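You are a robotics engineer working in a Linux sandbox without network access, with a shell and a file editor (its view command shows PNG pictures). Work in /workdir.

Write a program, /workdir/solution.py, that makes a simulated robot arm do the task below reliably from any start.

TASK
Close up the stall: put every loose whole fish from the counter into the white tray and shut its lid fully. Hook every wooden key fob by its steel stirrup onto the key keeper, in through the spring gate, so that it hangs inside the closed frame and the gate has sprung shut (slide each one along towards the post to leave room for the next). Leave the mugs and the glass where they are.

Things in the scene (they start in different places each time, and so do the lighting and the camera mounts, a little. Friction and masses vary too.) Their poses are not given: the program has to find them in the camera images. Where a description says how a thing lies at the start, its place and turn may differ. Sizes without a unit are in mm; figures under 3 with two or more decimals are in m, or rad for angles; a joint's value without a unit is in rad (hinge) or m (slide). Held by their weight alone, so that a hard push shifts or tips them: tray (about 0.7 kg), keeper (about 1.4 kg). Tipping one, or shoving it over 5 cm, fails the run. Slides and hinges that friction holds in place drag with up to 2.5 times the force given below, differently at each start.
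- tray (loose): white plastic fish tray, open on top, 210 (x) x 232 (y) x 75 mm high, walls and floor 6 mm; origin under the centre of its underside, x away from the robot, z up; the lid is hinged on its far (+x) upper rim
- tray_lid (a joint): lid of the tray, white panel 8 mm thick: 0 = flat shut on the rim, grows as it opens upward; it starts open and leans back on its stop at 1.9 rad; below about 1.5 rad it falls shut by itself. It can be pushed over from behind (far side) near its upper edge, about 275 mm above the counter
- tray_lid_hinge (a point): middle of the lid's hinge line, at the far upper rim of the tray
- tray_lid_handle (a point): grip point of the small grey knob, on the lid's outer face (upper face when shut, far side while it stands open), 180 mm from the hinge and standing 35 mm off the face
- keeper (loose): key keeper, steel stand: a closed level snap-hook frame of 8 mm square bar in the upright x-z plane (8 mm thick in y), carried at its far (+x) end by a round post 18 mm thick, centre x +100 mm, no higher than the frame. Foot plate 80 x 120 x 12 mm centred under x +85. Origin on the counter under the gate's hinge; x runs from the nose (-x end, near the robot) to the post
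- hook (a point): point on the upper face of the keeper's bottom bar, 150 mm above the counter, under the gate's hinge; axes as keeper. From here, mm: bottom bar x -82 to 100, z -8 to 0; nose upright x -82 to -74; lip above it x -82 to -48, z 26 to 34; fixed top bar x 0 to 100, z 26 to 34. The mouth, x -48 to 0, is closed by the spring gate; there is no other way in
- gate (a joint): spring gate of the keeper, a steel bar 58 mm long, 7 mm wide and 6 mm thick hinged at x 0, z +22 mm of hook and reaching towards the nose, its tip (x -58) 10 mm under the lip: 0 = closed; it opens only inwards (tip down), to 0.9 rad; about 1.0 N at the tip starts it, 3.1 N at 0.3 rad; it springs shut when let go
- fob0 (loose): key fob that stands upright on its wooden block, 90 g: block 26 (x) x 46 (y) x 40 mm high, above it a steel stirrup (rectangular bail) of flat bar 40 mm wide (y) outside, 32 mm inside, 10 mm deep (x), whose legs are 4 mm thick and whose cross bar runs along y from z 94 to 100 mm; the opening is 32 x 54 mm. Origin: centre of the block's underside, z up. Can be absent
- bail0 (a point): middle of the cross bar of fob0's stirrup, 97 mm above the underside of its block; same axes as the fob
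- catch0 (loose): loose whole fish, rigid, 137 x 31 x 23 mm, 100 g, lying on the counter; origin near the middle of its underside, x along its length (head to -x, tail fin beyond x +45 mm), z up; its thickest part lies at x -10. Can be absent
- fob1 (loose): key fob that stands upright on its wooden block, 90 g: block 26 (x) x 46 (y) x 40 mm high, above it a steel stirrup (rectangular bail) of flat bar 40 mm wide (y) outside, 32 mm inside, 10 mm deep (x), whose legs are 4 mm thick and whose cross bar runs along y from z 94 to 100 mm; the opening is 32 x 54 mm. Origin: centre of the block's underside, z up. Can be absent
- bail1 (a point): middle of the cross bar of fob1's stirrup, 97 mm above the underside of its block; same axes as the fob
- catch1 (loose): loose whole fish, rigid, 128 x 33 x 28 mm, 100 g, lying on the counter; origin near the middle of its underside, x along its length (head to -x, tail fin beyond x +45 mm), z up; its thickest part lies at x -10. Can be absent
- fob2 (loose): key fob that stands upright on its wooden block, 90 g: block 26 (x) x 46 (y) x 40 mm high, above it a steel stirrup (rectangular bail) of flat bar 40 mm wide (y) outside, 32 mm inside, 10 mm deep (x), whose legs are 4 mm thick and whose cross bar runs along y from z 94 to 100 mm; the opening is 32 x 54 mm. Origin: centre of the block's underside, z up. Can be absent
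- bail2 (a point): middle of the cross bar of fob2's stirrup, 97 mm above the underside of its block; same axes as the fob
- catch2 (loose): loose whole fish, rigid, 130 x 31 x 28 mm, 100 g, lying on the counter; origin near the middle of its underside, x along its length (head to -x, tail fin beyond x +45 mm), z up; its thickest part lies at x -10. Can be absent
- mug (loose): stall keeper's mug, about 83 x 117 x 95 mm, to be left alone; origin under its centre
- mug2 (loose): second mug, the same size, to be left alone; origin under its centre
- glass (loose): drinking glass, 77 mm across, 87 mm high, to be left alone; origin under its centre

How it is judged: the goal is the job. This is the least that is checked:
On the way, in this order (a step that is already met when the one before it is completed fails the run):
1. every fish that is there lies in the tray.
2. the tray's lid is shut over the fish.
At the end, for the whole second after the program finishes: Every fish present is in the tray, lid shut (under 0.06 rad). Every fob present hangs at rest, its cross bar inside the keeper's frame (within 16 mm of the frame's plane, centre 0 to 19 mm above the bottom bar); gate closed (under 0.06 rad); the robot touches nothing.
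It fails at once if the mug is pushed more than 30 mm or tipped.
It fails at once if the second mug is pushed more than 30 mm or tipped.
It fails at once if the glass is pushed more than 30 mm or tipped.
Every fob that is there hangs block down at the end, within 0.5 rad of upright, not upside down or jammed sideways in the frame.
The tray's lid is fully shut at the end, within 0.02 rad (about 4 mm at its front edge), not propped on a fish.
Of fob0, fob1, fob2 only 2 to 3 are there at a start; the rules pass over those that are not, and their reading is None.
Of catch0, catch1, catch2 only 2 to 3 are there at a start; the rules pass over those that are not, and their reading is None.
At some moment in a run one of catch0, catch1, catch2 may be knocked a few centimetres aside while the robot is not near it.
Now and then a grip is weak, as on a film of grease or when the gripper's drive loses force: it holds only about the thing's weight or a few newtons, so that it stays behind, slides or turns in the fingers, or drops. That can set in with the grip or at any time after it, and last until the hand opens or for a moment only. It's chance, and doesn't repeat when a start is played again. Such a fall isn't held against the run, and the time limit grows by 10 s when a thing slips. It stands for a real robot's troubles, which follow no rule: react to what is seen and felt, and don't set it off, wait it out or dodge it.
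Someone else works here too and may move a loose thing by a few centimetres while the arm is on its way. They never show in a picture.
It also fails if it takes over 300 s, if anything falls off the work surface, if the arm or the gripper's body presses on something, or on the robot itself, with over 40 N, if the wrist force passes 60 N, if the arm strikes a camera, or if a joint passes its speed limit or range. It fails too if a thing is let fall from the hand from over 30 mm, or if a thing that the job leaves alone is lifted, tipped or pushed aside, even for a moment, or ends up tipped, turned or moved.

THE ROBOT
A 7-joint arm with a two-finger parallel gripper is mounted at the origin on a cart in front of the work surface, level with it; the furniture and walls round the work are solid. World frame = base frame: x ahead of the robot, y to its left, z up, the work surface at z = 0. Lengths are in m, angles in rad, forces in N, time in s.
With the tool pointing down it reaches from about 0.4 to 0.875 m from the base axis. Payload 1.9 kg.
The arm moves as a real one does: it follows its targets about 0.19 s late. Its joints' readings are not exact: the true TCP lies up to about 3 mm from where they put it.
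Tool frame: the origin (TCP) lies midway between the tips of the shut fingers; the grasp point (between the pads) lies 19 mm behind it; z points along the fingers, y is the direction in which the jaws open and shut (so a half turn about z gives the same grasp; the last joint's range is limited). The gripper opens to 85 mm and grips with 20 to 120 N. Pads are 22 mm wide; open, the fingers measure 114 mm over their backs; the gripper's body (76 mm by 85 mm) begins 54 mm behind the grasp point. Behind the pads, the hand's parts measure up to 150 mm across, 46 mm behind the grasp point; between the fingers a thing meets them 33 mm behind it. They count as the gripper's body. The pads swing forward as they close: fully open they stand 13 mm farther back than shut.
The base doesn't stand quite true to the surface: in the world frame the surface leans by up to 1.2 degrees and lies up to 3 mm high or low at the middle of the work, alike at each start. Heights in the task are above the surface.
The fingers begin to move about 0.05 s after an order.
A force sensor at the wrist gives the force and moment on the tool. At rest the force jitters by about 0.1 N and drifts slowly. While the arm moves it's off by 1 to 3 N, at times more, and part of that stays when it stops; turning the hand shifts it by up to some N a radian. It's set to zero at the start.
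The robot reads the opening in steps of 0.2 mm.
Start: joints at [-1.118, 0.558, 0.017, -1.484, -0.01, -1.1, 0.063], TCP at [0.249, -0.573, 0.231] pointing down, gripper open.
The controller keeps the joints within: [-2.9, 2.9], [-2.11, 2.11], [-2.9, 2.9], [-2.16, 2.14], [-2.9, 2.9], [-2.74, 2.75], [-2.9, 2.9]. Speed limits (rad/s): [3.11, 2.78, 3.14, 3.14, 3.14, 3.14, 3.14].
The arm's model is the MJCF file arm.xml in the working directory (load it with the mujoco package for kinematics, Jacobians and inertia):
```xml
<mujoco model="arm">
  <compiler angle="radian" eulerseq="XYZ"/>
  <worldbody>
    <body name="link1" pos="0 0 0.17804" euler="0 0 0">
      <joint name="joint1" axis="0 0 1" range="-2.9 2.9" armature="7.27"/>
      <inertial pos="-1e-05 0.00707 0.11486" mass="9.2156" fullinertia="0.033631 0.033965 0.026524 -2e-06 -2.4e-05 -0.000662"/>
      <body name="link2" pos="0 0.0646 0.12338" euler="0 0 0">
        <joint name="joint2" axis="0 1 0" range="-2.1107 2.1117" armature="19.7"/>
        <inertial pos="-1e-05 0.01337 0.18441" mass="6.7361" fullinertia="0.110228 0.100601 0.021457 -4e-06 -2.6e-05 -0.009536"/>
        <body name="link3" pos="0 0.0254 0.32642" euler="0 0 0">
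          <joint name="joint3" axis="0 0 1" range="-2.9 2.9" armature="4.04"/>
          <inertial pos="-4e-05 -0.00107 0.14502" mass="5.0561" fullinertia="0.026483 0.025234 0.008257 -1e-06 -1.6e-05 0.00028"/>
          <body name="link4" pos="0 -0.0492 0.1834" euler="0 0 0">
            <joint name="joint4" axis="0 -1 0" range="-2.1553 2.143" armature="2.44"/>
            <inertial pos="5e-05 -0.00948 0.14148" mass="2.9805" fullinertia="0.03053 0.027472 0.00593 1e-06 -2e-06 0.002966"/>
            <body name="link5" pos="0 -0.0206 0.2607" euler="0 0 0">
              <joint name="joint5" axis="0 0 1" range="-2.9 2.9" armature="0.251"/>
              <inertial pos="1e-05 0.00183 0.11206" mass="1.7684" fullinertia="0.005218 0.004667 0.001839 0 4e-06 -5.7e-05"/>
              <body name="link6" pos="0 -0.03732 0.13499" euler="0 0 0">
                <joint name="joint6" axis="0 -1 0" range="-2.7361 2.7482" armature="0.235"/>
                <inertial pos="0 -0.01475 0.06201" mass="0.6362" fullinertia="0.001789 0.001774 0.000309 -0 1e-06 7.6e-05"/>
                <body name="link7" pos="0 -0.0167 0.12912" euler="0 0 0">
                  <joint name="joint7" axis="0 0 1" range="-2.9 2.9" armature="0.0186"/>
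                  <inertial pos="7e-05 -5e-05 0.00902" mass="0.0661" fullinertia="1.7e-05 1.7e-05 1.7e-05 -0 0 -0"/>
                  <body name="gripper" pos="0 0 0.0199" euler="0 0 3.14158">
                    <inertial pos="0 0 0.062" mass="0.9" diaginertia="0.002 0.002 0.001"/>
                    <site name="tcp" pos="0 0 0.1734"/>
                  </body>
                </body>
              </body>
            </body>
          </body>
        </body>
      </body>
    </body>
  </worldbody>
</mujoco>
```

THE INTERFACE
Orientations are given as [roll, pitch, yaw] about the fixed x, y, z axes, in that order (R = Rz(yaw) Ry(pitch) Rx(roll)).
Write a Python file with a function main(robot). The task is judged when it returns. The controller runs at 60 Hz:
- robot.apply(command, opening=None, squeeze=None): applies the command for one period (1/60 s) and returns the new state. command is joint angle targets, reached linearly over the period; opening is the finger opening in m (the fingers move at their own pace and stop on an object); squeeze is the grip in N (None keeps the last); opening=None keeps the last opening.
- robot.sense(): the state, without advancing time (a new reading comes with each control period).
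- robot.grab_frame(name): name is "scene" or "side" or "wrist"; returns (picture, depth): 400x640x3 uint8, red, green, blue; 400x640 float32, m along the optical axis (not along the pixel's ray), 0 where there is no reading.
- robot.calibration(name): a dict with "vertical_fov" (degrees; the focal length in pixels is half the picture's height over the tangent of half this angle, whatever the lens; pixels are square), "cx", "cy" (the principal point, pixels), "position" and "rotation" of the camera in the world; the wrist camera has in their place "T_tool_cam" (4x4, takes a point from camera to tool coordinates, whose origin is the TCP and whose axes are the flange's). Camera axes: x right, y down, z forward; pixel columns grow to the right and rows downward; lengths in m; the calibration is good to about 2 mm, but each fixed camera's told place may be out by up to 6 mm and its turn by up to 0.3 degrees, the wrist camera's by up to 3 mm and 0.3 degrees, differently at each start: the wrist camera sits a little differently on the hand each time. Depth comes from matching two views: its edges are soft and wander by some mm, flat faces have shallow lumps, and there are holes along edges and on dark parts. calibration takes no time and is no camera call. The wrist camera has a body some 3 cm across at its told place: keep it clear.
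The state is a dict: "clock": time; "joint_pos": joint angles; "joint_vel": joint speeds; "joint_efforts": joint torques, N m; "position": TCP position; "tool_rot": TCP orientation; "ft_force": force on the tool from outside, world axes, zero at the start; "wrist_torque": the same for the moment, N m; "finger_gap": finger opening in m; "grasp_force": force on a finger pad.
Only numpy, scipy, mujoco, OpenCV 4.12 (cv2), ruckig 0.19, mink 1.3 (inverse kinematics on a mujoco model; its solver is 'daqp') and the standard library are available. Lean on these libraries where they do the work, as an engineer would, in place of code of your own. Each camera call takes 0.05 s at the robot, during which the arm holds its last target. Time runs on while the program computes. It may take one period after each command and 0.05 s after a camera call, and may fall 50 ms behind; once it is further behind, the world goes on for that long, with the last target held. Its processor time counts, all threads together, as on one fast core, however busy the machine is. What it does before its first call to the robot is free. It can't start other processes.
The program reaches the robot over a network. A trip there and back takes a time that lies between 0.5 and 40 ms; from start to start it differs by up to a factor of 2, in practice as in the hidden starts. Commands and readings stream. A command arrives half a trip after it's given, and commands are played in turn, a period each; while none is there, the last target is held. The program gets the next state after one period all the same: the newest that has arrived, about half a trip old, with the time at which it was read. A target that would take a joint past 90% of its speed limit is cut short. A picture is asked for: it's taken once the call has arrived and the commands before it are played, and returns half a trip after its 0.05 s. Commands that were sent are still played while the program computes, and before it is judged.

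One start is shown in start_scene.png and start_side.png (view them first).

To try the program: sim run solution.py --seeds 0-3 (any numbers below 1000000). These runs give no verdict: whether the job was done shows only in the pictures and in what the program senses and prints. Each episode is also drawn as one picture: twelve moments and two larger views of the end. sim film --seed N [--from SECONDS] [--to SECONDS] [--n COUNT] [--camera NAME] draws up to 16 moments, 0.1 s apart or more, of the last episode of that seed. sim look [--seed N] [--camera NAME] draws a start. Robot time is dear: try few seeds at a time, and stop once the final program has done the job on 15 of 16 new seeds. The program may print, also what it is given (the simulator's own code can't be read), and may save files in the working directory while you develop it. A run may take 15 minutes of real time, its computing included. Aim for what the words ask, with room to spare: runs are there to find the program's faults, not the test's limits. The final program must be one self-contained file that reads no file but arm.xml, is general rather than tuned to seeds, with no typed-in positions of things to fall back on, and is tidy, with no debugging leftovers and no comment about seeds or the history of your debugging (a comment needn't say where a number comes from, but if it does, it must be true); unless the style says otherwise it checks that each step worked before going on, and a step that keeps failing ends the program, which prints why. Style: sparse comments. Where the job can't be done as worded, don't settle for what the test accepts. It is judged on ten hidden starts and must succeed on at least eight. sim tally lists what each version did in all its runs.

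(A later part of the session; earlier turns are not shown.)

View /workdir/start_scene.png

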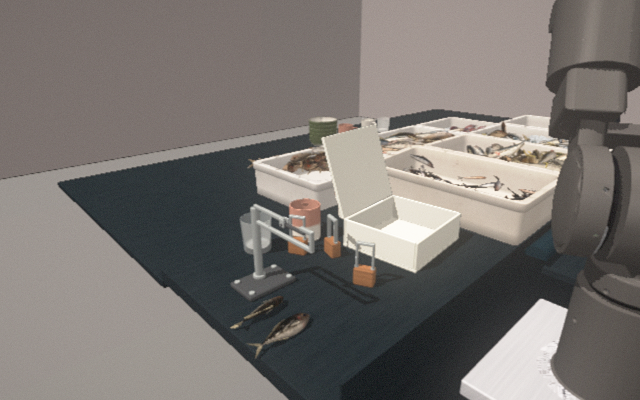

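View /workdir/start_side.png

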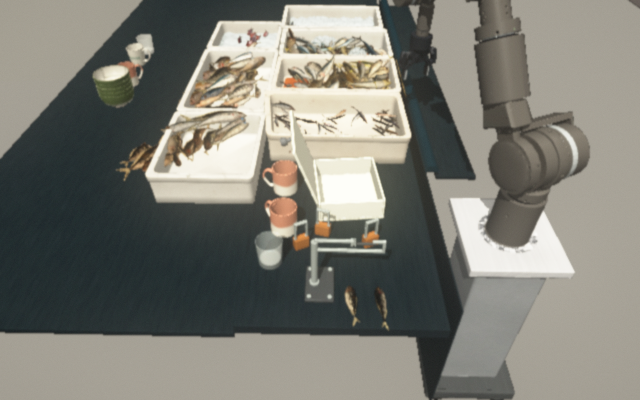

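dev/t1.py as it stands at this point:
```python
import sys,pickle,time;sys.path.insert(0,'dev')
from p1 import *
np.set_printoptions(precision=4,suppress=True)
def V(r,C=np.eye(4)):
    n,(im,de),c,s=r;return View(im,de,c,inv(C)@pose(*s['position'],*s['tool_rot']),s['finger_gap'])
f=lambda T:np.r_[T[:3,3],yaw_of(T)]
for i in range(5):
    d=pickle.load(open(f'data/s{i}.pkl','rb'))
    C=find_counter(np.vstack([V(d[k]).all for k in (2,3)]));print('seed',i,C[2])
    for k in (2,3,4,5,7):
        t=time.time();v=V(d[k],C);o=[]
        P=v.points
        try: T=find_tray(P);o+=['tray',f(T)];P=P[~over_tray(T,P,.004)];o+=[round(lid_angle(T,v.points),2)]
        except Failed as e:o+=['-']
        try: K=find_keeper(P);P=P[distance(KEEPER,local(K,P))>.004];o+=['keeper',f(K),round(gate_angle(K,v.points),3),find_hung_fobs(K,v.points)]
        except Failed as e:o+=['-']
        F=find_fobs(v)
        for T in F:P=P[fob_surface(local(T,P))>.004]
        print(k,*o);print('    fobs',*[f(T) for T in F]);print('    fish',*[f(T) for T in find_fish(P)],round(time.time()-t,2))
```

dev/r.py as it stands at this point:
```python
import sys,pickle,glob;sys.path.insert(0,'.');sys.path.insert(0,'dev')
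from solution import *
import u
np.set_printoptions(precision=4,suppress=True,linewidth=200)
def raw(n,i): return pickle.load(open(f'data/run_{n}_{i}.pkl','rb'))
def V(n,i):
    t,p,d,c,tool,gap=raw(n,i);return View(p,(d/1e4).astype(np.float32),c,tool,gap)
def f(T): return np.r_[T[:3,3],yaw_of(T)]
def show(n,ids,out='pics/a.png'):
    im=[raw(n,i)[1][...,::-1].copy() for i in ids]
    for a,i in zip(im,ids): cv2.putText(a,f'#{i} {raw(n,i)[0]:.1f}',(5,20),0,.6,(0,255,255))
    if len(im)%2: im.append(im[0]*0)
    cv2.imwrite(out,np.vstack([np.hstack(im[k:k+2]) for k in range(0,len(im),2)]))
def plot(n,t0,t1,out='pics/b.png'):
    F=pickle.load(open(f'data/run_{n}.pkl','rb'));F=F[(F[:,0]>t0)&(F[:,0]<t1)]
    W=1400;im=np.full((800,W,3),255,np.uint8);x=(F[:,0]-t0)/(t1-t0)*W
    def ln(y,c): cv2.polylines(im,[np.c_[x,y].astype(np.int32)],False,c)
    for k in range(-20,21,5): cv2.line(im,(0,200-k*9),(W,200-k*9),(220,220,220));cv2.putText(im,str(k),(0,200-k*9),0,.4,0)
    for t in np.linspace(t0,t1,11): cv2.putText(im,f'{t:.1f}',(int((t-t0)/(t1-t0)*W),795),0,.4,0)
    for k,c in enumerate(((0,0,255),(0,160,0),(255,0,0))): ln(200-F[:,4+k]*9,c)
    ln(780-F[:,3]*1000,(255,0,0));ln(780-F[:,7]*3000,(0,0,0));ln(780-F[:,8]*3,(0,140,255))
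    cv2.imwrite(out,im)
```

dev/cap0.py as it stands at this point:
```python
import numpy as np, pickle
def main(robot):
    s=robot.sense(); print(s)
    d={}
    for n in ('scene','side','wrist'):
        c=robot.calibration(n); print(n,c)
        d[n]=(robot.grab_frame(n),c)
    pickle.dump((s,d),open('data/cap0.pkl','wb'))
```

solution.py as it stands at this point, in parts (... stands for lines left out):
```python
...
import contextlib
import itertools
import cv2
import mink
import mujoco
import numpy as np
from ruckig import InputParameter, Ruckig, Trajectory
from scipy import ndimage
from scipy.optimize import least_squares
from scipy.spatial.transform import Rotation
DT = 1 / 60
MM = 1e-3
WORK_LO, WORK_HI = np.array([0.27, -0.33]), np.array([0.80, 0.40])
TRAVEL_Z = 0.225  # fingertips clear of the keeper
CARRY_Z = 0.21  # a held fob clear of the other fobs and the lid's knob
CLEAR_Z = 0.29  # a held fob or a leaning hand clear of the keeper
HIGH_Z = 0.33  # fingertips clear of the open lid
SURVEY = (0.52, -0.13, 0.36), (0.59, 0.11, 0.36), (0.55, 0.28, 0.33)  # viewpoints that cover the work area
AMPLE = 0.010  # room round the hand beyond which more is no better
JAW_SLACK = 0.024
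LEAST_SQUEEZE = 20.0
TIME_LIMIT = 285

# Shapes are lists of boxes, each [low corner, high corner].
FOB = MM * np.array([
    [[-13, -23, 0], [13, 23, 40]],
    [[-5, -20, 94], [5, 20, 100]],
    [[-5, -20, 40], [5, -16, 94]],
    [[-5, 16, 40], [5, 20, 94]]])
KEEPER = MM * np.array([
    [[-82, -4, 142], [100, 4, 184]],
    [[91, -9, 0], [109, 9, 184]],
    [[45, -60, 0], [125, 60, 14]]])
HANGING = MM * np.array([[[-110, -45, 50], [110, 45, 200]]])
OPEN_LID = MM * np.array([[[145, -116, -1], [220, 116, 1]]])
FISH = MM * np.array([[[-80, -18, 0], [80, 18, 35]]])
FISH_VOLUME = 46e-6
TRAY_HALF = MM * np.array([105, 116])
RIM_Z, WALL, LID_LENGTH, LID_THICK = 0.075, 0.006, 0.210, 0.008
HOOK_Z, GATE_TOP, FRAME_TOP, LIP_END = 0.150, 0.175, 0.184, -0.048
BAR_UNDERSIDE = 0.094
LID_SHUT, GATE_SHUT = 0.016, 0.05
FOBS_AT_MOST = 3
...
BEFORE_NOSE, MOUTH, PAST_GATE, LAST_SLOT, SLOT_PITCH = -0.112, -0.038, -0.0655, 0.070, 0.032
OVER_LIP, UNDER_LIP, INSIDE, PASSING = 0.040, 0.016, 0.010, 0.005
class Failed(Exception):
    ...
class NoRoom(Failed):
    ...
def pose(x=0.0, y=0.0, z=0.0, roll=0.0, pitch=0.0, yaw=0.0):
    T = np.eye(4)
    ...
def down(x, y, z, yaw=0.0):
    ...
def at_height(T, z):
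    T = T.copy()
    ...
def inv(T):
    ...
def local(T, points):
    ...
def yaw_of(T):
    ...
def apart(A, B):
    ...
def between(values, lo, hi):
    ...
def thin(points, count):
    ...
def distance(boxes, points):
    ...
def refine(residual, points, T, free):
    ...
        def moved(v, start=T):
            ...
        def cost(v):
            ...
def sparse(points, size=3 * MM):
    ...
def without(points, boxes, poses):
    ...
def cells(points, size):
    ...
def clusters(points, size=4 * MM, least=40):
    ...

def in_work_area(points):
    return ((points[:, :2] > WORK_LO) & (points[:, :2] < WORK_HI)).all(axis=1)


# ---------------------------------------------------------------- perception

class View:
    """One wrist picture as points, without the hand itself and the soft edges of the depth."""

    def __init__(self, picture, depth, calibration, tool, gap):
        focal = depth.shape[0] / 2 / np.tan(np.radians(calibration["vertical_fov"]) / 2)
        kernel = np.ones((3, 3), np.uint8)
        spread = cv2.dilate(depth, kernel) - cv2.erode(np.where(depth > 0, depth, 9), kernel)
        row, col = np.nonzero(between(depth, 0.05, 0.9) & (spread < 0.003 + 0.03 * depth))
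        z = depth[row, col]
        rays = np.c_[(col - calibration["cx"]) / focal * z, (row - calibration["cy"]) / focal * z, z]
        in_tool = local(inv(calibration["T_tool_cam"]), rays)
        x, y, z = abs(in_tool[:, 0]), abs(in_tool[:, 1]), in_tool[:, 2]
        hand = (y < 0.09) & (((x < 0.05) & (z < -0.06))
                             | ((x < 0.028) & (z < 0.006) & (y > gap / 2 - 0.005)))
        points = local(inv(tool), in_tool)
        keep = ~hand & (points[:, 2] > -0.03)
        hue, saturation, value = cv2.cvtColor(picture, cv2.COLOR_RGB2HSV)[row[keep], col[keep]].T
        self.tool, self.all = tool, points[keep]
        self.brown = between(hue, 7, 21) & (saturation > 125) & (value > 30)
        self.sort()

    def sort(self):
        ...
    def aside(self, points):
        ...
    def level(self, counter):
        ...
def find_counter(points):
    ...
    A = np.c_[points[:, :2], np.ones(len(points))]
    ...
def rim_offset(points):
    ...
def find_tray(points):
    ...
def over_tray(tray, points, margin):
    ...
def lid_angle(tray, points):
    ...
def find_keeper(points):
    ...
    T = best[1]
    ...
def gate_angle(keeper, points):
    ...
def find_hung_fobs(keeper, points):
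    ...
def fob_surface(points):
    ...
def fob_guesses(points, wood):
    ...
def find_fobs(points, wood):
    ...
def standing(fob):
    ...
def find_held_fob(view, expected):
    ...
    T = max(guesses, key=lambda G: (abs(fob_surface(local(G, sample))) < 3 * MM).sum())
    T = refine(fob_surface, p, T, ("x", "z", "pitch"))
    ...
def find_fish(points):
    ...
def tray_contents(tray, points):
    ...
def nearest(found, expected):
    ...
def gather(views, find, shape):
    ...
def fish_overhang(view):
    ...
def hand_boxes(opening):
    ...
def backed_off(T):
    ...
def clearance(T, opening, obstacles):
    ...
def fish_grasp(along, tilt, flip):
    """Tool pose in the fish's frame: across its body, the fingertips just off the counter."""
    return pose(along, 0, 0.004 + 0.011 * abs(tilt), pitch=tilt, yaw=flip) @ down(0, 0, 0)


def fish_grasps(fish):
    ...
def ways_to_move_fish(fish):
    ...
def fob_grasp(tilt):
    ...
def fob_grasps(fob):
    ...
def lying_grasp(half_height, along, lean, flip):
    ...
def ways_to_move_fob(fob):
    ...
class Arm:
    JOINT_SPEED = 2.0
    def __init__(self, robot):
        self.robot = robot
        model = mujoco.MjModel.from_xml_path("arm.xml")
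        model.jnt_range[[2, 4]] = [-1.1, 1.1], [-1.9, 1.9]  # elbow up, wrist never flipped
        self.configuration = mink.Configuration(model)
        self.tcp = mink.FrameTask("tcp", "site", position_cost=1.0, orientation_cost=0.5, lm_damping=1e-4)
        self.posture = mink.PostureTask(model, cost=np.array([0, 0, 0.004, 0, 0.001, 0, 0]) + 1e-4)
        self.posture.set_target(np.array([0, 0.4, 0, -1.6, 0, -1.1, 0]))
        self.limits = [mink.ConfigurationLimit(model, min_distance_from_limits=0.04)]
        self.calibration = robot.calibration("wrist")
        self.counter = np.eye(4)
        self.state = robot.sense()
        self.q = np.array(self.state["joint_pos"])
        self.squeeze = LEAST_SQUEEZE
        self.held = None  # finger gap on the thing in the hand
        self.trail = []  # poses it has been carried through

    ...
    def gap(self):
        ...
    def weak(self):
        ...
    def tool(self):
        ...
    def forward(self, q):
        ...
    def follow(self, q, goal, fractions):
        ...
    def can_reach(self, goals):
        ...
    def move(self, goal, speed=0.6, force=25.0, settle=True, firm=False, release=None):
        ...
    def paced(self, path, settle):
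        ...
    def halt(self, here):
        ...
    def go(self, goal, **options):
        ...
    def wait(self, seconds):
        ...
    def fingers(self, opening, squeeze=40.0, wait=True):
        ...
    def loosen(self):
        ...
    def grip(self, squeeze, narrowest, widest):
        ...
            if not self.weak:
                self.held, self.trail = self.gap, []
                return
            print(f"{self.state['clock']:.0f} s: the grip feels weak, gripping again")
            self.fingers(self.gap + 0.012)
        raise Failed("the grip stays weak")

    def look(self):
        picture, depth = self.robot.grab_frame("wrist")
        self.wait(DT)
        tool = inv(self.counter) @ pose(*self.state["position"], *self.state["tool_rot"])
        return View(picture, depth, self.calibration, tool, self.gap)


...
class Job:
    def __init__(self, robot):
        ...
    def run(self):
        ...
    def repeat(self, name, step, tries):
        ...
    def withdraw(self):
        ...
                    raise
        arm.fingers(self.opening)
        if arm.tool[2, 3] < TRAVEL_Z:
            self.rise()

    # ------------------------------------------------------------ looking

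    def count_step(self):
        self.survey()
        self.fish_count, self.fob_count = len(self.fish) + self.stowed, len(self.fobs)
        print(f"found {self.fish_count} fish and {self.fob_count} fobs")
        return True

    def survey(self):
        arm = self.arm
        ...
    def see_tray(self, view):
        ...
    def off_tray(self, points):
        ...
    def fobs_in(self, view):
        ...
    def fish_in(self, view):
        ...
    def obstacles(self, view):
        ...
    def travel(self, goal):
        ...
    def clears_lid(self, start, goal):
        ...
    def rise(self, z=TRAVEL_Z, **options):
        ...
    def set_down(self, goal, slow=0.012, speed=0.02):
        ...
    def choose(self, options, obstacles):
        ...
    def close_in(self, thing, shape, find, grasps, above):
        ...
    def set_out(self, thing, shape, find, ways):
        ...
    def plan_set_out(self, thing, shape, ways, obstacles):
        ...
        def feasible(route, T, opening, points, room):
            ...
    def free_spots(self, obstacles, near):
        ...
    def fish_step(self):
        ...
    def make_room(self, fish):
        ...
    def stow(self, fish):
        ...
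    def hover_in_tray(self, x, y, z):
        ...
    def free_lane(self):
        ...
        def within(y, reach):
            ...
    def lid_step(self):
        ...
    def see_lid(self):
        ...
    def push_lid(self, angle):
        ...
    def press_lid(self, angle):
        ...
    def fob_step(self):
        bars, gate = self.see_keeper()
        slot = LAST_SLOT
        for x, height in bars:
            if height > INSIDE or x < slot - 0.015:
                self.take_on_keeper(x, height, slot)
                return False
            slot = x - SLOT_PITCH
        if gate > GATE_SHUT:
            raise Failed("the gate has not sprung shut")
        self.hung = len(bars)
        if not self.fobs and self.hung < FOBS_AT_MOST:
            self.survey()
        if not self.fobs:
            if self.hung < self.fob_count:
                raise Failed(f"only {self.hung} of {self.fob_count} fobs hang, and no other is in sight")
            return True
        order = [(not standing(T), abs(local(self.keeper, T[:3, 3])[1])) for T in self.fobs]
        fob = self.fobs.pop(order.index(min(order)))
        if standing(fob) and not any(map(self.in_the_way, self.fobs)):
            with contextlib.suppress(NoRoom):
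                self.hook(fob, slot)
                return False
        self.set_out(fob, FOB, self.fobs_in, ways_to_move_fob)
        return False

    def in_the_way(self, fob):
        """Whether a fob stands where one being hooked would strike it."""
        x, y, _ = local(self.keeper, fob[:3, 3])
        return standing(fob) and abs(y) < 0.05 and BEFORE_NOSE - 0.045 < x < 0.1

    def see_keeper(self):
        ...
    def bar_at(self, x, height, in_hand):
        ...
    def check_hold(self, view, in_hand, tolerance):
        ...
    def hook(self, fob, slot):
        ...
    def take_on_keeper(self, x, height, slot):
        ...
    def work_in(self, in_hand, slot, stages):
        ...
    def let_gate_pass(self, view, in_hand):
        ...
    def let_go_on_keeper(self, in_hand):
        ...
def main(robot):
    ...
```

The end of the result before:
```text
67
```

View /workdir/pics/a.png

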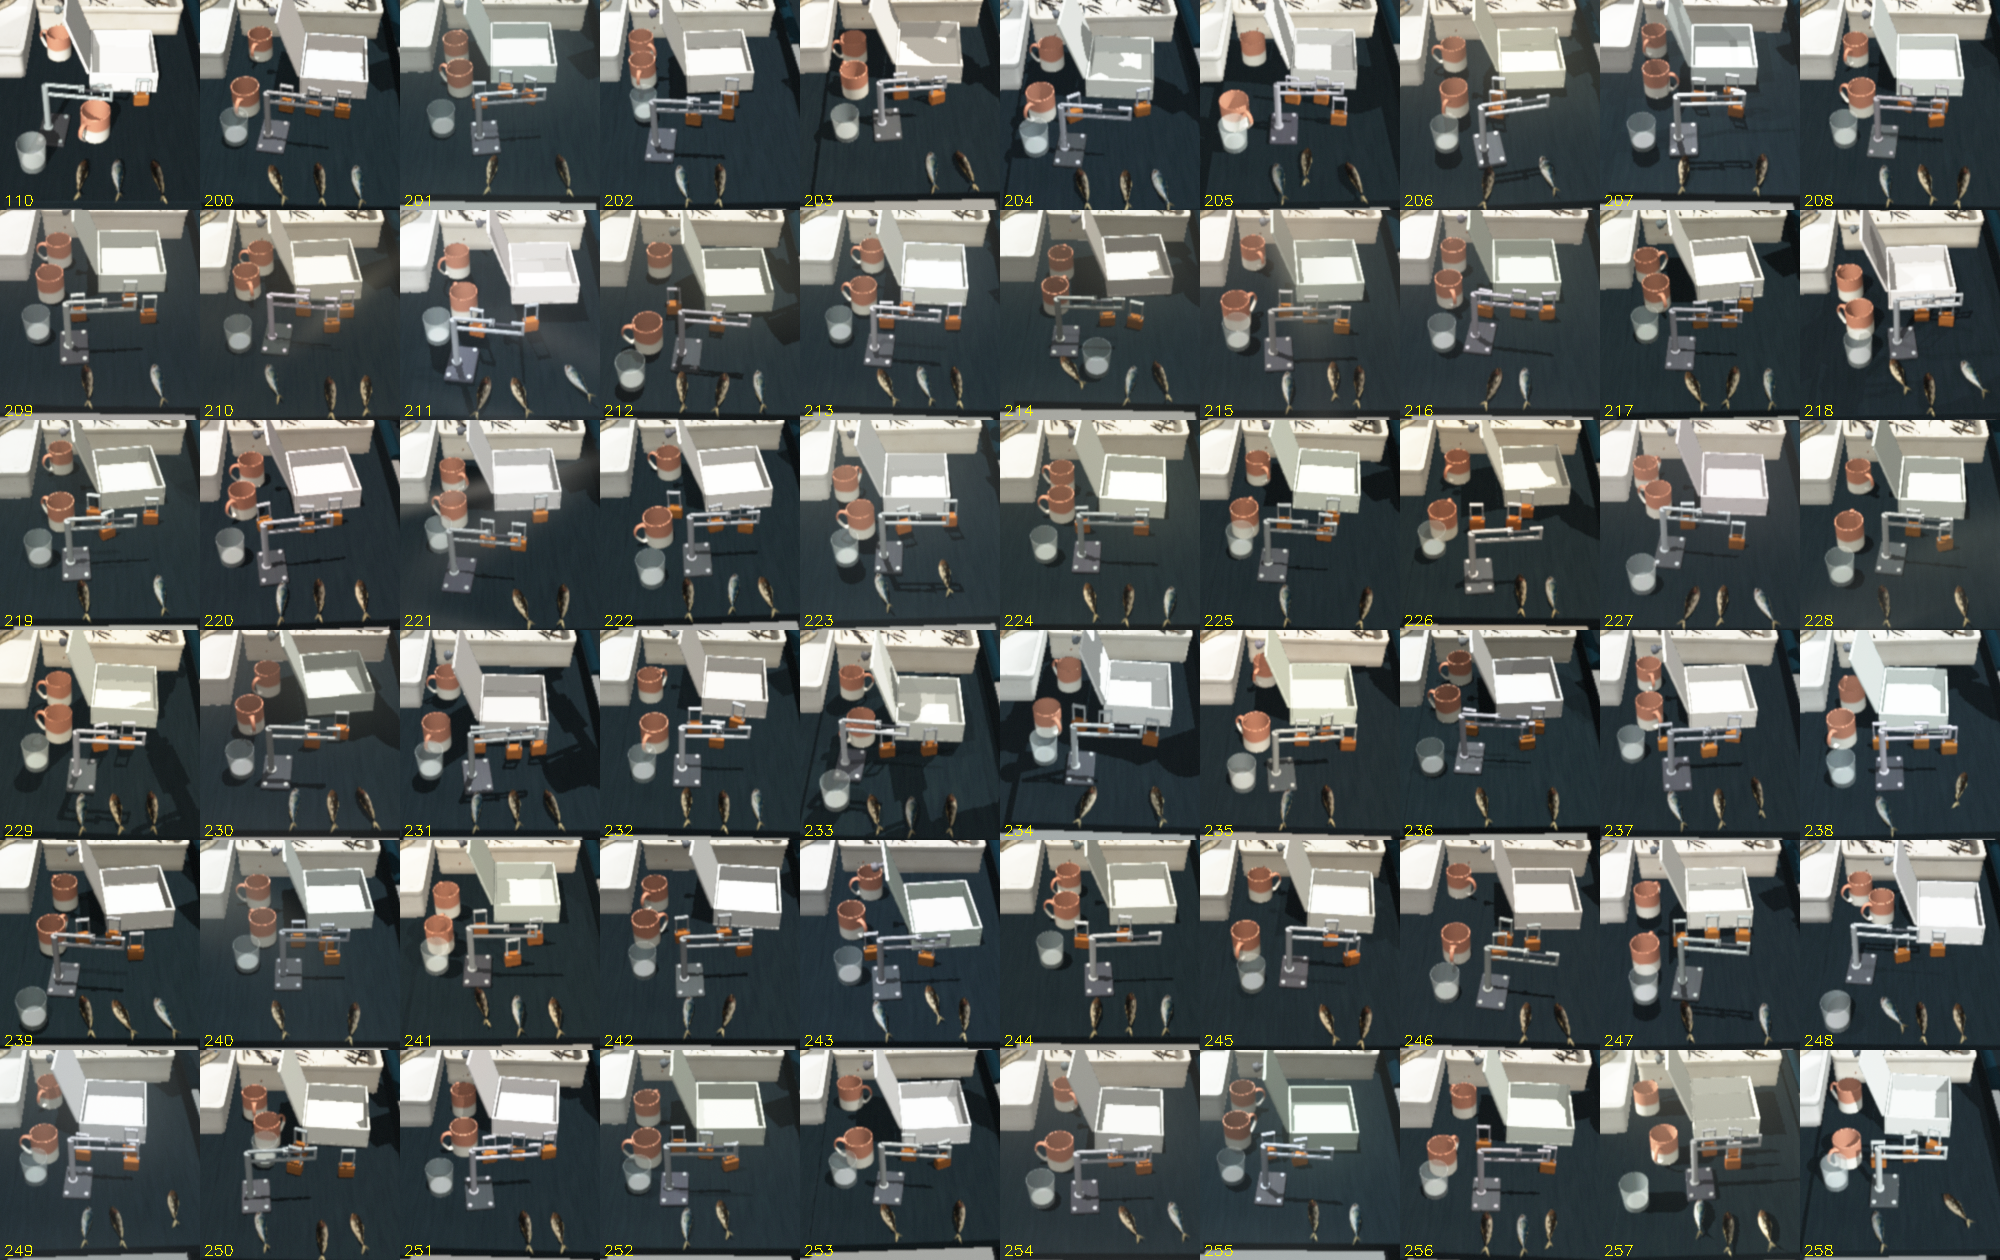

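```bash
cd /workdir; cat solution.py dev/log.py > dev/run.py; cat >> dev/run.py <<'E'
_G=Arm.grip
def _g(s,*a):
    print(_t(),'grip at',_f(s.tool),'q',s.q,'meas z',local(s.counter,s.state['position'])[2],'F',s.state['ft_force'])
    v=View(*_L[-1][1:]);p=v.all[(np.linalg.norm(v.all[:,:2]-s.tool[:2,3],axis=1)<.07)&(abs(v.all[:,2])<.008)];print('   local counter',np.median(p[:,2]))
    s.wait(.2);s.look()
    if s.state['clock']>20: raise SystemExit
    _G(s,*a)
Arm.grip=_g
E
sim run dev/run.py --seeds 115 | cut -c1-220 | grep -v File
```

```text
seed 115: stopped at 25.42 s: the program stopped with an error, or used up its computing time (25.42 s, 0.93 s of it while the program computed)
  peaks (forces smoothed over 0.04 s; joint_speed as a share of its limit): {'wrist_N': 28.28, 'joint_speed': 0.49}
  printed:
    [5.3] #2 survey fish [0.503 0.289 0.    1.628] [0.401 0.243 0.    1.175] fobs [0.567 0.065 0.    1.815 1.   ] [ 0.477 -0.002 -0.     1.646  1.   ] [ 0.577 -0.003 -0.     1.394  1.   ] stowed 0
    found 2 fish and 3 fobs
    [7.8] choose [0.5005 0.3077 0.004  1.6078] tilt 0.0 0.062 room 0.0115
    [10.2] grip at [0.5014 0.3096 0.004  1.6078] q [ 0.619   0.8107 -0.0014 -1.7599 -0.023  -0.5599 -0.9702] meas z 0.004208285697079996 F [1.2685 0.06   0.1292]
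       local counter 0.00026314728731405436
    [22.5] choose [0.3927 0.2232 0.004  1.2014] tilt 0.0 0.062 room 0.0073
    [25.1] grip at [0.3933 0.224  0.004  1.2014] q [ 0.6448  0.7023 -0.0579 -2.1153  0.0789 -0.3143 -0.6756] meas z 0.004254297339299236 F [ 1.0666 -0.0613 -0.0502]
       local counter 0.0010243894266124536
    [25.4] data/run_07526.pkl
seed 115 drawn, picture: /workdir/pics/film_51_115.png
1 run
```

```bash
cd /workdir; python -c "
import sys;sys.path.insert(0,'dev')
from r import *
n='07526';plot(n,9,12.5);N=len(glob.glob(f'data/run_{n}_*.pkl'));print(N,[round(raw(n,i)[0],1) for i in range(N)])
vs=[V(n,i) for i in range(3)];C=find_counter(np.vstack([thin(v.all,30000) for v in vs]));print(C[2])
for v in vs:v.level(C)
fish=find_fish(V(n,3).points);print(*map(f,fish))
for T in fish:
 for k,v in enumerate(vs+[V(n,3),V(n,9)]):
  G=T@fish_grasp(0,0,0);o=v.obstacles[v.aside(v.obstacles)<.22]
  ob=without(sparse(o),FISH,fish);d=distance(hand_boxes(.062),local(G,ob));i=np.argsort(d)[:3]
  if len(i):print(k,f(G),d[i],ob[i[2]],local(v.tool,ob[i[2]]))
def led(t,p,d,c,tool,gap):
  P=u.cloud(d/1e4,c,dict(tool_rot=[0,0,0],position=[0,0,0]))[d>0]
  a=P[(abs(P[:,1])<.018)&(abs(P[:,0])<.03)&between(P[:,2],-.085,-.06)];b=P[between(P[:,0],.02,.045)&(abs(P[:,1])<.02)&(P[:,2]<-.05)&(P[:,2]>-.13)]
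  return round(gap,3),len(a),np.percentile(a[:,2],[50,90]) if len(a) else 0
for i in range(N): 
  v=V(n,i);p=v.all[(np.linalg.norm(v.all[:,:2]-[.4,.24],axis=1)<.07)&(abs(v.all[:,2])<.008)];print(i,f(v.tool),np.median(p[:,2]).round(4) if len(p) else '')
show(n,[N-3,N-1])
"
```

View /workdir/pics/b.png

```text
14 [2.7, 4.0, 5.3, 7.8, 9.1, 10.2, 10.5, 14.3, 16.4, 20.5, 22.5, 24.0, 25.1, 25.4]
[ 0.0171 -0.0042  0.9998 -0.013 ]
[0.501  0.2928 0.     1.6081] [0.3952 0.2318 0.     1.1569]
0 [0.501  0.2928 0.004  1.6081] [0.1758 0.1791 0.1801] [0.5812 0.0776 0.0949] [ 0.0595 -0.2087  0.2688]
1 [0.501  0.2928 0.004  1.6081] [0.0053 0.0064 0.0065] [0.5045 0.2314 0.1759] [-0.089  -0.1236  0.19  ]
2 [0.501  0.2928 0.004  1.6081] [-0.0008 -0.0007 -0.0002] [0.4698 0.2369 0.1772] [-0.0833  0.0418  0.1592]
3 [0.501  0.2928 0.004  1.6081] [-0.0035 -0.0034 -0.0034] [0.4699 0.24   0.1826] [-0.0622 -0.0365  0.0427]
4 [0.501  0.2928 0.004  1.6081] [0.2445 0.2445 0.2448] [0.4568 0.0031 0.0984] [-0.0238 -0.2203  0.1264]
0 [0.3952 0.2318 0.004  1.1569] [0.1471 0.1553 0.1554] [0.5518 0.0691 0.0975] [ 0.03   -0.2002  0.2666]
1 [0.3952 0.2318 0.004  1.1569] [0.003  0.0174 0.0308] [0.4955 0.23   0.1609] [-0.0978 -0.1221  0.2051]
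2 [0.3952 0.2318 0.004  1.1569] [-0.0009  0.0099  0.0112] [0.469  0.2353 0.1831] [-0.0842  0.0433  0.1533]
3 [0.3952 0.2318 0.004  1.1569] [0.0085 0.0086 0.0086] [0.4683 0.2401 0.1764] [-0.0621 -0.038   0.0489]
4 [0.3952 0.2318 0.004  1.1569] [0.1767 0.1768 0.1772] [0.4568 0.0049 0.0567] [-0.0236 -0.2221  0.1681]
0 [ 0.5197 -0.1306  0.3602 -0.0012] -0.006
1 [ 0.59    0.1086  0.3607 -0.0013] -0.0065
2 [ 0.5501  0.2792  0.3303 -0.0015] -0.0069
3 [0.5027 0.3042 0.2254 1.6278] 0.0006
4 [0.5006 0.308  0.0697 1.6079] 0.0009
5 [0.5006 0.308  0.0697 1.6079] 0.0009
6 [0.5015 0.3093 0.0042 1.6072] 0.0011
7 [ 0.4663 -0.0415  0.225   0.0766] 0.0012
8 [ 0.4985 -0.2148  0.1134  0.0784] 
9 [ 0.497  -0.215   0.2246  0.0746] 0.0016
10 [0.3953 0.2284 0.2251 1.1751] 0.0009
11 [0.3934 0.2237 0.0699 1.2015] 0.0011
12 [0.3934 0.2237 0.0699 1.2015] 0.0011
13 [0.3933 0.2242 0.0043 1.2019] 0.0012
```

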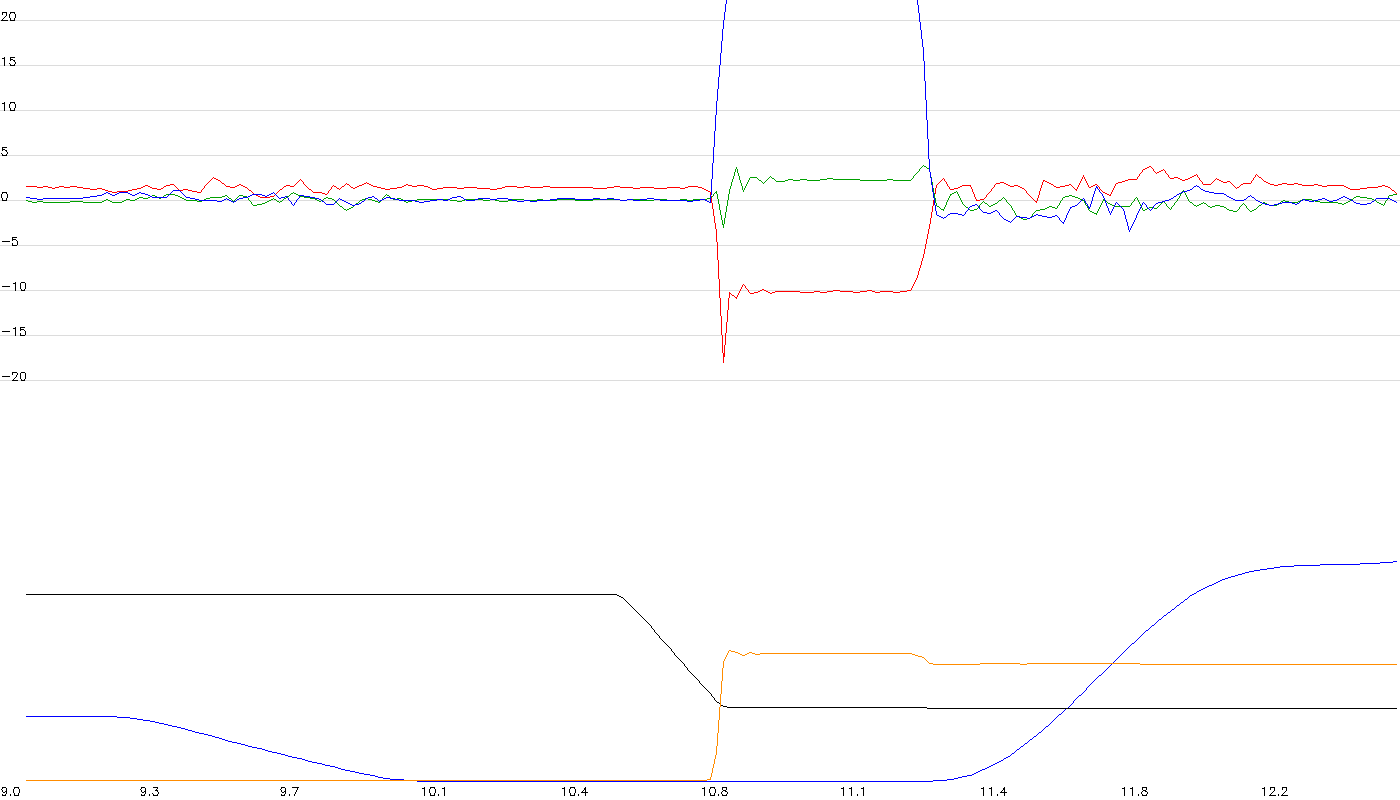

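```bash
cd /workdir; cat > dev/t7.py <<'E'
import sys;sys.path.insert(0,'dev')
from r import *
S=[]
for i in range(5):
    d=pickle.load(open(f'data/s{i}.pkl','rb'));S.append((f's{i}',[(d[k][1][0],d[k][1][1],d[k][2],pose(*d[k][3]['position'],*d[k][3]['tool_rot']),d[k][3]['finger_gap']) for k in (2,3)]))
for p in ('data/run_07526','keep/run_04954'):
    r=[pickle.load(open(f'{p}_{k}.pkl','rb')) for k in (0,1)];S.append((p[-5:],[(a[1],(a[2]/1e4).astype(np.float32))+a[3:] for a in r]))
ims=[]
for name,fr in S:
    o=[]
    for p,d,c,tool,gap in fr:
        P=u.cloud(d,c,dict(tool_rot=[0,0,0],position=[0,0,0]))[d>0]
        v=View(p,d,c,tool,gap);q=v.all[(np.linalg.norm(v.all[:,:2]-[.4,.24],axis=1)<.07)&(abs(v.all[:,2])<.012)]
        a=P[(abs(P[:,0])<.008)&between(abs(P[:,1])-gap/2,-.004,.006)&between(P[:,2],-.058,-.04)]
        h=[]
        for sgn in (1,-1):
            z=a[a[:,1]*sgn>0,2];zs=np.arange(-.058,-.04,.0002);cnt=(abs(z-zs[:,None])<.0007).sum(1);h+=[zs[cnt.argmax()]*1e3,cnt.max()]
        o+=[np.round(h,1),round(np.median(q[:,2])*1e3,1)]
    print(name,*o)
    K=P[(abs(P[:,0])<.008)&(P[:,2]<0)];im=np.zeros((360,900,3),np.uint8);uu=(450+K[:,1]*6000).astype(int);vv=((K[:,2]+.075)*6000).astype(int);m=(uu>=0)&(uu<900)&(vv>=0)&(vv<360);im[vv[m],uu[m]]=255;im[::60,::5]=(0,255,0);ims.append(im)
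cv2.imwrite('pics/a.png',np.vstack([np.hstack([ims[0],ims[2]]),np.hstack([ims[4],ims[5]])]))
E
python dev/t7.py
```

View /workdir/pics/a.png

```text
s0 [-51.2 153.  -51.2  84. ] 1.2 [-51.  144.  -51.6  97. ] -0.4
s1 [-50. 173. -50. 121.] -2.4 [-50.  175.  -49.8 109. ] -1.9
s2 [-51.4 106.  -51.8  52. ] 1.4 [-51.6 124.  -51.8  47. ] 0.4
s3 [-50.2 135.  -51.   81. ] -0.8 [-50.6 138.  -50.6  95. ] -1.4
s4 [-47.6  88.  -47.8  42. ] -3.8 [-47.6  75.  -47.8  45. ] -4.3
07526 [-46.4  78.  -47.2  27. ] -6.0 [-46.6  81.  -46.6  32. ] -6.7
04954 [-45.   51.  -41.6  24. ] -2.3 [-42.6  67.  -46.6  19. ] -2.1
```

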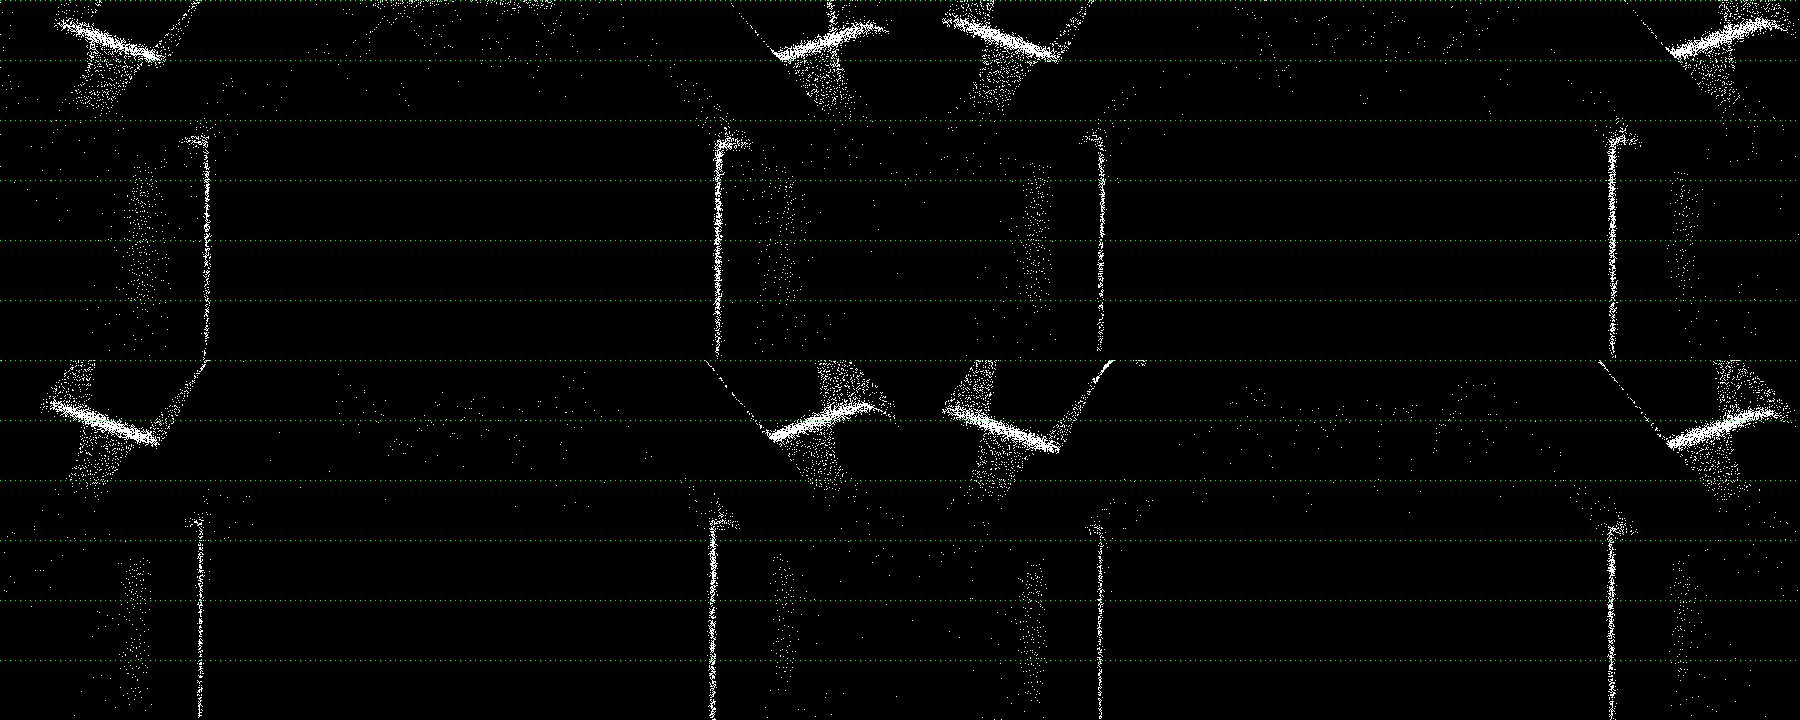

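```bash
cd /workdir; python - <<'E'
s=open('solution.py').read()
def rep(a,b):
    global s
    assert s.count(a)==1,(s.count(a),a);s=s.replace(a,b)
i=s.index("        focal = depth.shape[0]");j=s.index("        x, y, z = abs(in_tool")
s=s[:i]+"        in_tool, row, col = tool_points(depth, calibration)\n"+s[j:]
rep("class View:",'''def tool_points(depth, calibration):
    """Points of a wrist depth picture in the tool frame, less its soft edges, and their pixels."""
    focal = depth.shape[0] / 2 / np.tan(np.radians(calibration["vertical_fov"]) / 2)
    kernel = np.ones((3, 3), np.uint8)
    spread = cv2.dilate(depth, kernel) - cv2.erode(np.where(depth > 0, depth, 9), kernel)
    row, col = np.nonzero(between(depth, 0.05, 0.9) & (spread < 0.003 + 0.03 * depth))
    z = depth[row, col]
    rays = np.c_[(col - calibration["cx"]) / focal * z, (row - calibration["cy"]) / focal * z, z]
    return local(inv(calibration["T_tool_cam"]), rays), row, col


def camera_height_error(points):
    """How much too far along the tool the camera sees things, from the open fingers' sloping shoulders."""
    levels = []
    for side in (1, -1):
        x, y, z = (points * [1, side, 1]).T
        z = (z + SHOULDER_SLOPE * (y - SHOULDER_Y))[(abs(x) < 0.008) & (abs(y - SHOULDER_Y) < 0.004)]
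        z = z[abs(z - SHOULDER_Z) < 0.008]
        if len(z) < 50:
            raise Failed("the fingers are not in sight")
        densest = z[(abs(z - z[:, None]) < MM).sum(axis=1).argmax()]
        levels.append(z[abs(z - densest) < 1.5 * MM].mean())
    return np.mean(levels) - SHOULDER_Z


class View:''')
rep('''"""One wrist picture as points, without the hand itself and the soft edges of the depth."""''','''"""One wrist picture as points, without the hand itself."""''')
rep("JAW_SLACK = 0.024\n","SHOULDER_Y, SHOULDER_Z, SHOULDER_SLOPE = 0.058, -0.068, 0.35  # top face of an open finger, tool frame\nJAW_SLACK = 0.024\n")
open('solution.py','w').write(s)
E
cat > dev/t8.py <<'E'
exec(open('dev/t7.py').read().split("ims=[]")[0])
s,d=pickle.load(open('data/cap0.pkl','rb'));S.append(('s0 start',[(None,d['wrist'][0][1],d['wrist'][1],0,0)]))
for name,fr in S: print(name,[round(camera_height_error(tool_points(d,c)[0])*1e3,2) for p,d,c,_,_ in fr])
E
python dev/t8.py
```

```text
s0 [np.float64(0.57), np.float64(0.54)]
s1 [np.float64(1.77), np.float64(1.72)]
s2 [np.float64(0.05), np.float64(0.05)]
s3 [np.float64(1.05), np.float64(1.04)]
s4 [np.float64(3.89), np.float64(3.9)]
07526 [np.float64(5.0), np.float64(5.03)]
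04954 [np.float64(2.66), np.float64(2.6)]
s0 start [np.float64(0.55)]
```

```bash
cd /workdir; python - <<'E'
s=open('solution.py').read()
def rep(a,b):
    global s
    assert s.count(a)==1,(s.count(a),a);s=s.replace(a,b)
rep("0.058, -0.068, 0.35","0.058, -0.067, 0.35")
rep('''    def look(self):''','''    def calibrate(self):
        points = tool_points(self.robot.grab_frame("wrist")[1], self.calibration)[0]
        self.calibration["T_tool_cam"] = pose(z=-camera_height_error(points)) @ self.calibration["T_tool_cam"]

    def look(self):''')
rep('''self.calibration = robot.calibration("wrist")''','''self.calibration = dict(robot.calibration("wrist"))''')
rep('''    def count_step(self):
''','''    def count_step(self):
        self.arm.calibrate()
''')
rep("0.004 + 0.011 * abs(tilt)","0.005 + 0.011 * abs(tilt)")
rep('''        order = [(not standing''','''        if self.blocked(slot):
            raise Failed("something that must be left alone stands under the keeper, where the fobs have to pass")
        order = [(not standing''')
rep('''    def in_the_way(self''','''    def blocked(self, slot):
        """Whether any fixture reaches into the space that a fob's block sweeps on its way to the slot."""
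        swept = np.array([[[BEFORE_NOSE - 0.015, -0.025, 0.09], [LIP_END, 0.025, 0.125]],
                          [[PAST_GATE - 0.015, -0.025, 0.058], [slot + 0.008, 0.025, 0.125]]])
        return (distance(swept, local(self.keeper, self.fixtures)) < 0).sum() >= 25

    def in_the_way(self''')
rep("tries=6","tries=5")
open('solution.py','w').write(s)
E
cat solution.py dev/log.py > dev/run.py; cat >> dev/run.py <<'E'
_B=Job.blocked
def _b(s,slot):
    sw=np.array([[[BEFORE_NOSE-.015,-.025,.09],[LIP_END,.025,.125]],[[PAST_GATE-.015,-.025,.058],[slot+.008,.025,.125]]])
    print(_t(),'in corridor',(distance(sw,local(s.keeper,s.fixtures))<0).sum());return _B(s,slot)
Job.blocked=_b
E
rm -f data/run_*; sim run dev/run.py --seeds 110,115,214,233 | grep -v 'survey\|lid \|drawn' | cut -c1-200
```

```text
seed 110: ran (123.67 s, 4.88 s of it while the program computed)
  peaks (forces smoothed over 0.04 s; joint_speed as a share of its limit): {'wrist_N': 12.56, 'joint_speed': 0.51}; upsets: ['catch1 knocked at 52.1 s']
  printed:
    found 3 fish and 2 fobs
    55 s, stowing the fish: it is no longer where it was seen
    62 s, stowing the fish: it is no longer where it was seen
    72 s, stowing the fish: it is no longer where it was seen
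    [95.7] #44 keeper [ 0.612   0.1294 -0.0008 -0.1177] [] -0.003
    [95.7] in corridor 157
    96 s, hooking the fobs: something that must be left alone stands under the keeper, where the fobs have to pass
    [102.3] #48 keeper [ 0.6117  0.1297 -0.0009 -0.1187] [] -0.008
    [102.3] in corridor 186
    102 s, hooking the fobs: something that must be left alone stands under the keeper, where the fobs have to pass
    [108.8] #52 keeper [ 0.6127  0.1297 -0.0008 -0.1193] [] -0.003
    [108.8] in corridor 165
    109 s, hooking the fobs: something that must be left alone stands under the keeper, where the fobs have to pass
    [115.2] #56 keeper [ 0.612   0.1297 -0.0007 -0.1207] [] 0.005
    [115.2] in corridor 167
    115 s, hooking the fobs: something that must be left alone stands under the keeper, where the fobs have to pass
    [121.8] #60 keeper [ 0.6119  0.1297 -0.0007 -0.12  ] [] 0.001
    [121.8] in corridor 181
    122 s, hooking the fobs: something that must be left alone stands under the keeper, where the fobs have to pass
    stopped: hooking the fobs failed 5 times in a row, last because something that must be left alone stands under the keeper, where the fobs have to pass
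    [122.4] data/run_06313.pkl
seed 115: ran (113.8 s, 2.68 s of it while the program computed)
  peaks (forces smoothed over 0.04 s; joint_speed as a share of its limit): {'wrist_N': 16.13, 'joint_speed': 0.48}; upsets: ['catch0 knocked at 36.5 s']
  printed:
    found 2 fish and 3 fobs
    [22.4] choose [0.3932 0.2242 0.005  1.2115] tilt 0.0 0.062 room 0.0077
    [53.9] #21 keeper [ 0.5463  0.2278  0.0003 -0.0858] [] -0.001
    [53.9] in corridor 0
    [73.3] #30 keeper [ 0.547   0.2277  0.0007 -0.0832] [0.0711 0.0008] 0.006
    [73.3] in corridor 0
    [92.5] #39 keeper [ 0.547   0.2276  0.0003 -0.0833] [0.071  0.0007 0.0404 0.0007] 0.003
    [92.5] in corridor 0
    [111.0] #48 keeper [ 0.5473  0.2275  0.0004 -0.0849] [0.0711 0.0007 0.0405 0.0005 0.0102 0.0005] 0.002
    [112.5] data/run_07526.pkl
seed 214: ran (68.81 s, 4.17 s of it while the program computed)
  peaks (forces smoothed over 0.04 s; joint_speed as a share of its limit): {'wrist_N': 10.03, 'joint_speed': 0.47}; upsets: ['catch0 was moved 24 mm at 7.8 s', 'catch2 knocked at 23.3 s']
  printed:
    found 3 fish and 2 fobs
    [7.5] choose [0.5078 0.3238 0.005  1.3597] tilt 0.0 0.062 room 0.0108
    38 s, stowing the fish: there is no room to get at a fish
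    45 s, stowing the fish: there is no room to get at a fish
    52 s, stowing the fish: there is no room to get at a fish
    59 s, stowing the fish: there is no room to get at a fish
    67 s, stowing the fish: there is no room to get at a fish
    stopped: stowing the fish failed 5 times in a row, last because there is no room to get at a fish
    [67.5] data/run_06313.pkl
seed 233: ran (169.61 s, 3.75 s of it while the program computed)
  peaks (forces smoothed over 0.04 s; joint_speed as a share of its limit): {'wrist_N': 15.07, 'joint_speed': 0.59}; upsets: ['catch1 knocked at 48.2 s']
  printed:
    found 3 fish and 2 fobs
    [68.5] #26 keeper [ 0.6082  0.1285 -0.     -0.0881] [] 0.003
    [68.5] in corridor 0
    [70.4] choose [ 0.5879  0.0768  0.0763 -1.3873] tilt 0.15 0.064 room 0.0123
    75 s, hooking the fobs: the grip went weak
    [84.5] #32 keeper [ 0.6075  0.1279 -0.0001 -0.0848] [] 0.003
    [84.5] in corridor 0
    [86.4] choose [ 0.5867  0.0779  0.0764 -1.3562] tilt 0.15 0.064 room 0.0104
    91 s, hooking the fobs: the grip went weak
    [100.5] #38 keeper [ 0.6073  0.1279 -0.0001 -0.0844] [] 0.003
    [100.5] in corridor 0
    [102.3] choose [ 0.5903  0.0826  0.0769 -1.3504] tilt 0.3 0.064 room 0.0172
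    108 s, hooking the fobs: the grip went weak
    [120.8] #45 keeper [ 0.6079  0.1279 -0.0001 -0.085 ] [] -0.002
    [120.8] in corridor 0
    [122.6] choose [ 0.5889  0.0818  0.0769 -1.3459] tilt 0.3 0.064 room 0.0161
    [143.0] #54 keeper [ 0.6087  0.1281 -0.     -0.0828] [0.0702 0.0007] 0.009
    [143.0] in corridor 0
    [162.6] #63 keeper [ 0.6082  0.1279  0.     -0.0856] [0.0708 0.0004 0.0395 0.0004] 0.003
    [168.3] data/run_04136.pkl
    weak 107.77 108.78 pos [0.5889 0.0748 0.1242] N 9.6 gap 0.0398 0.0398
4 run
```

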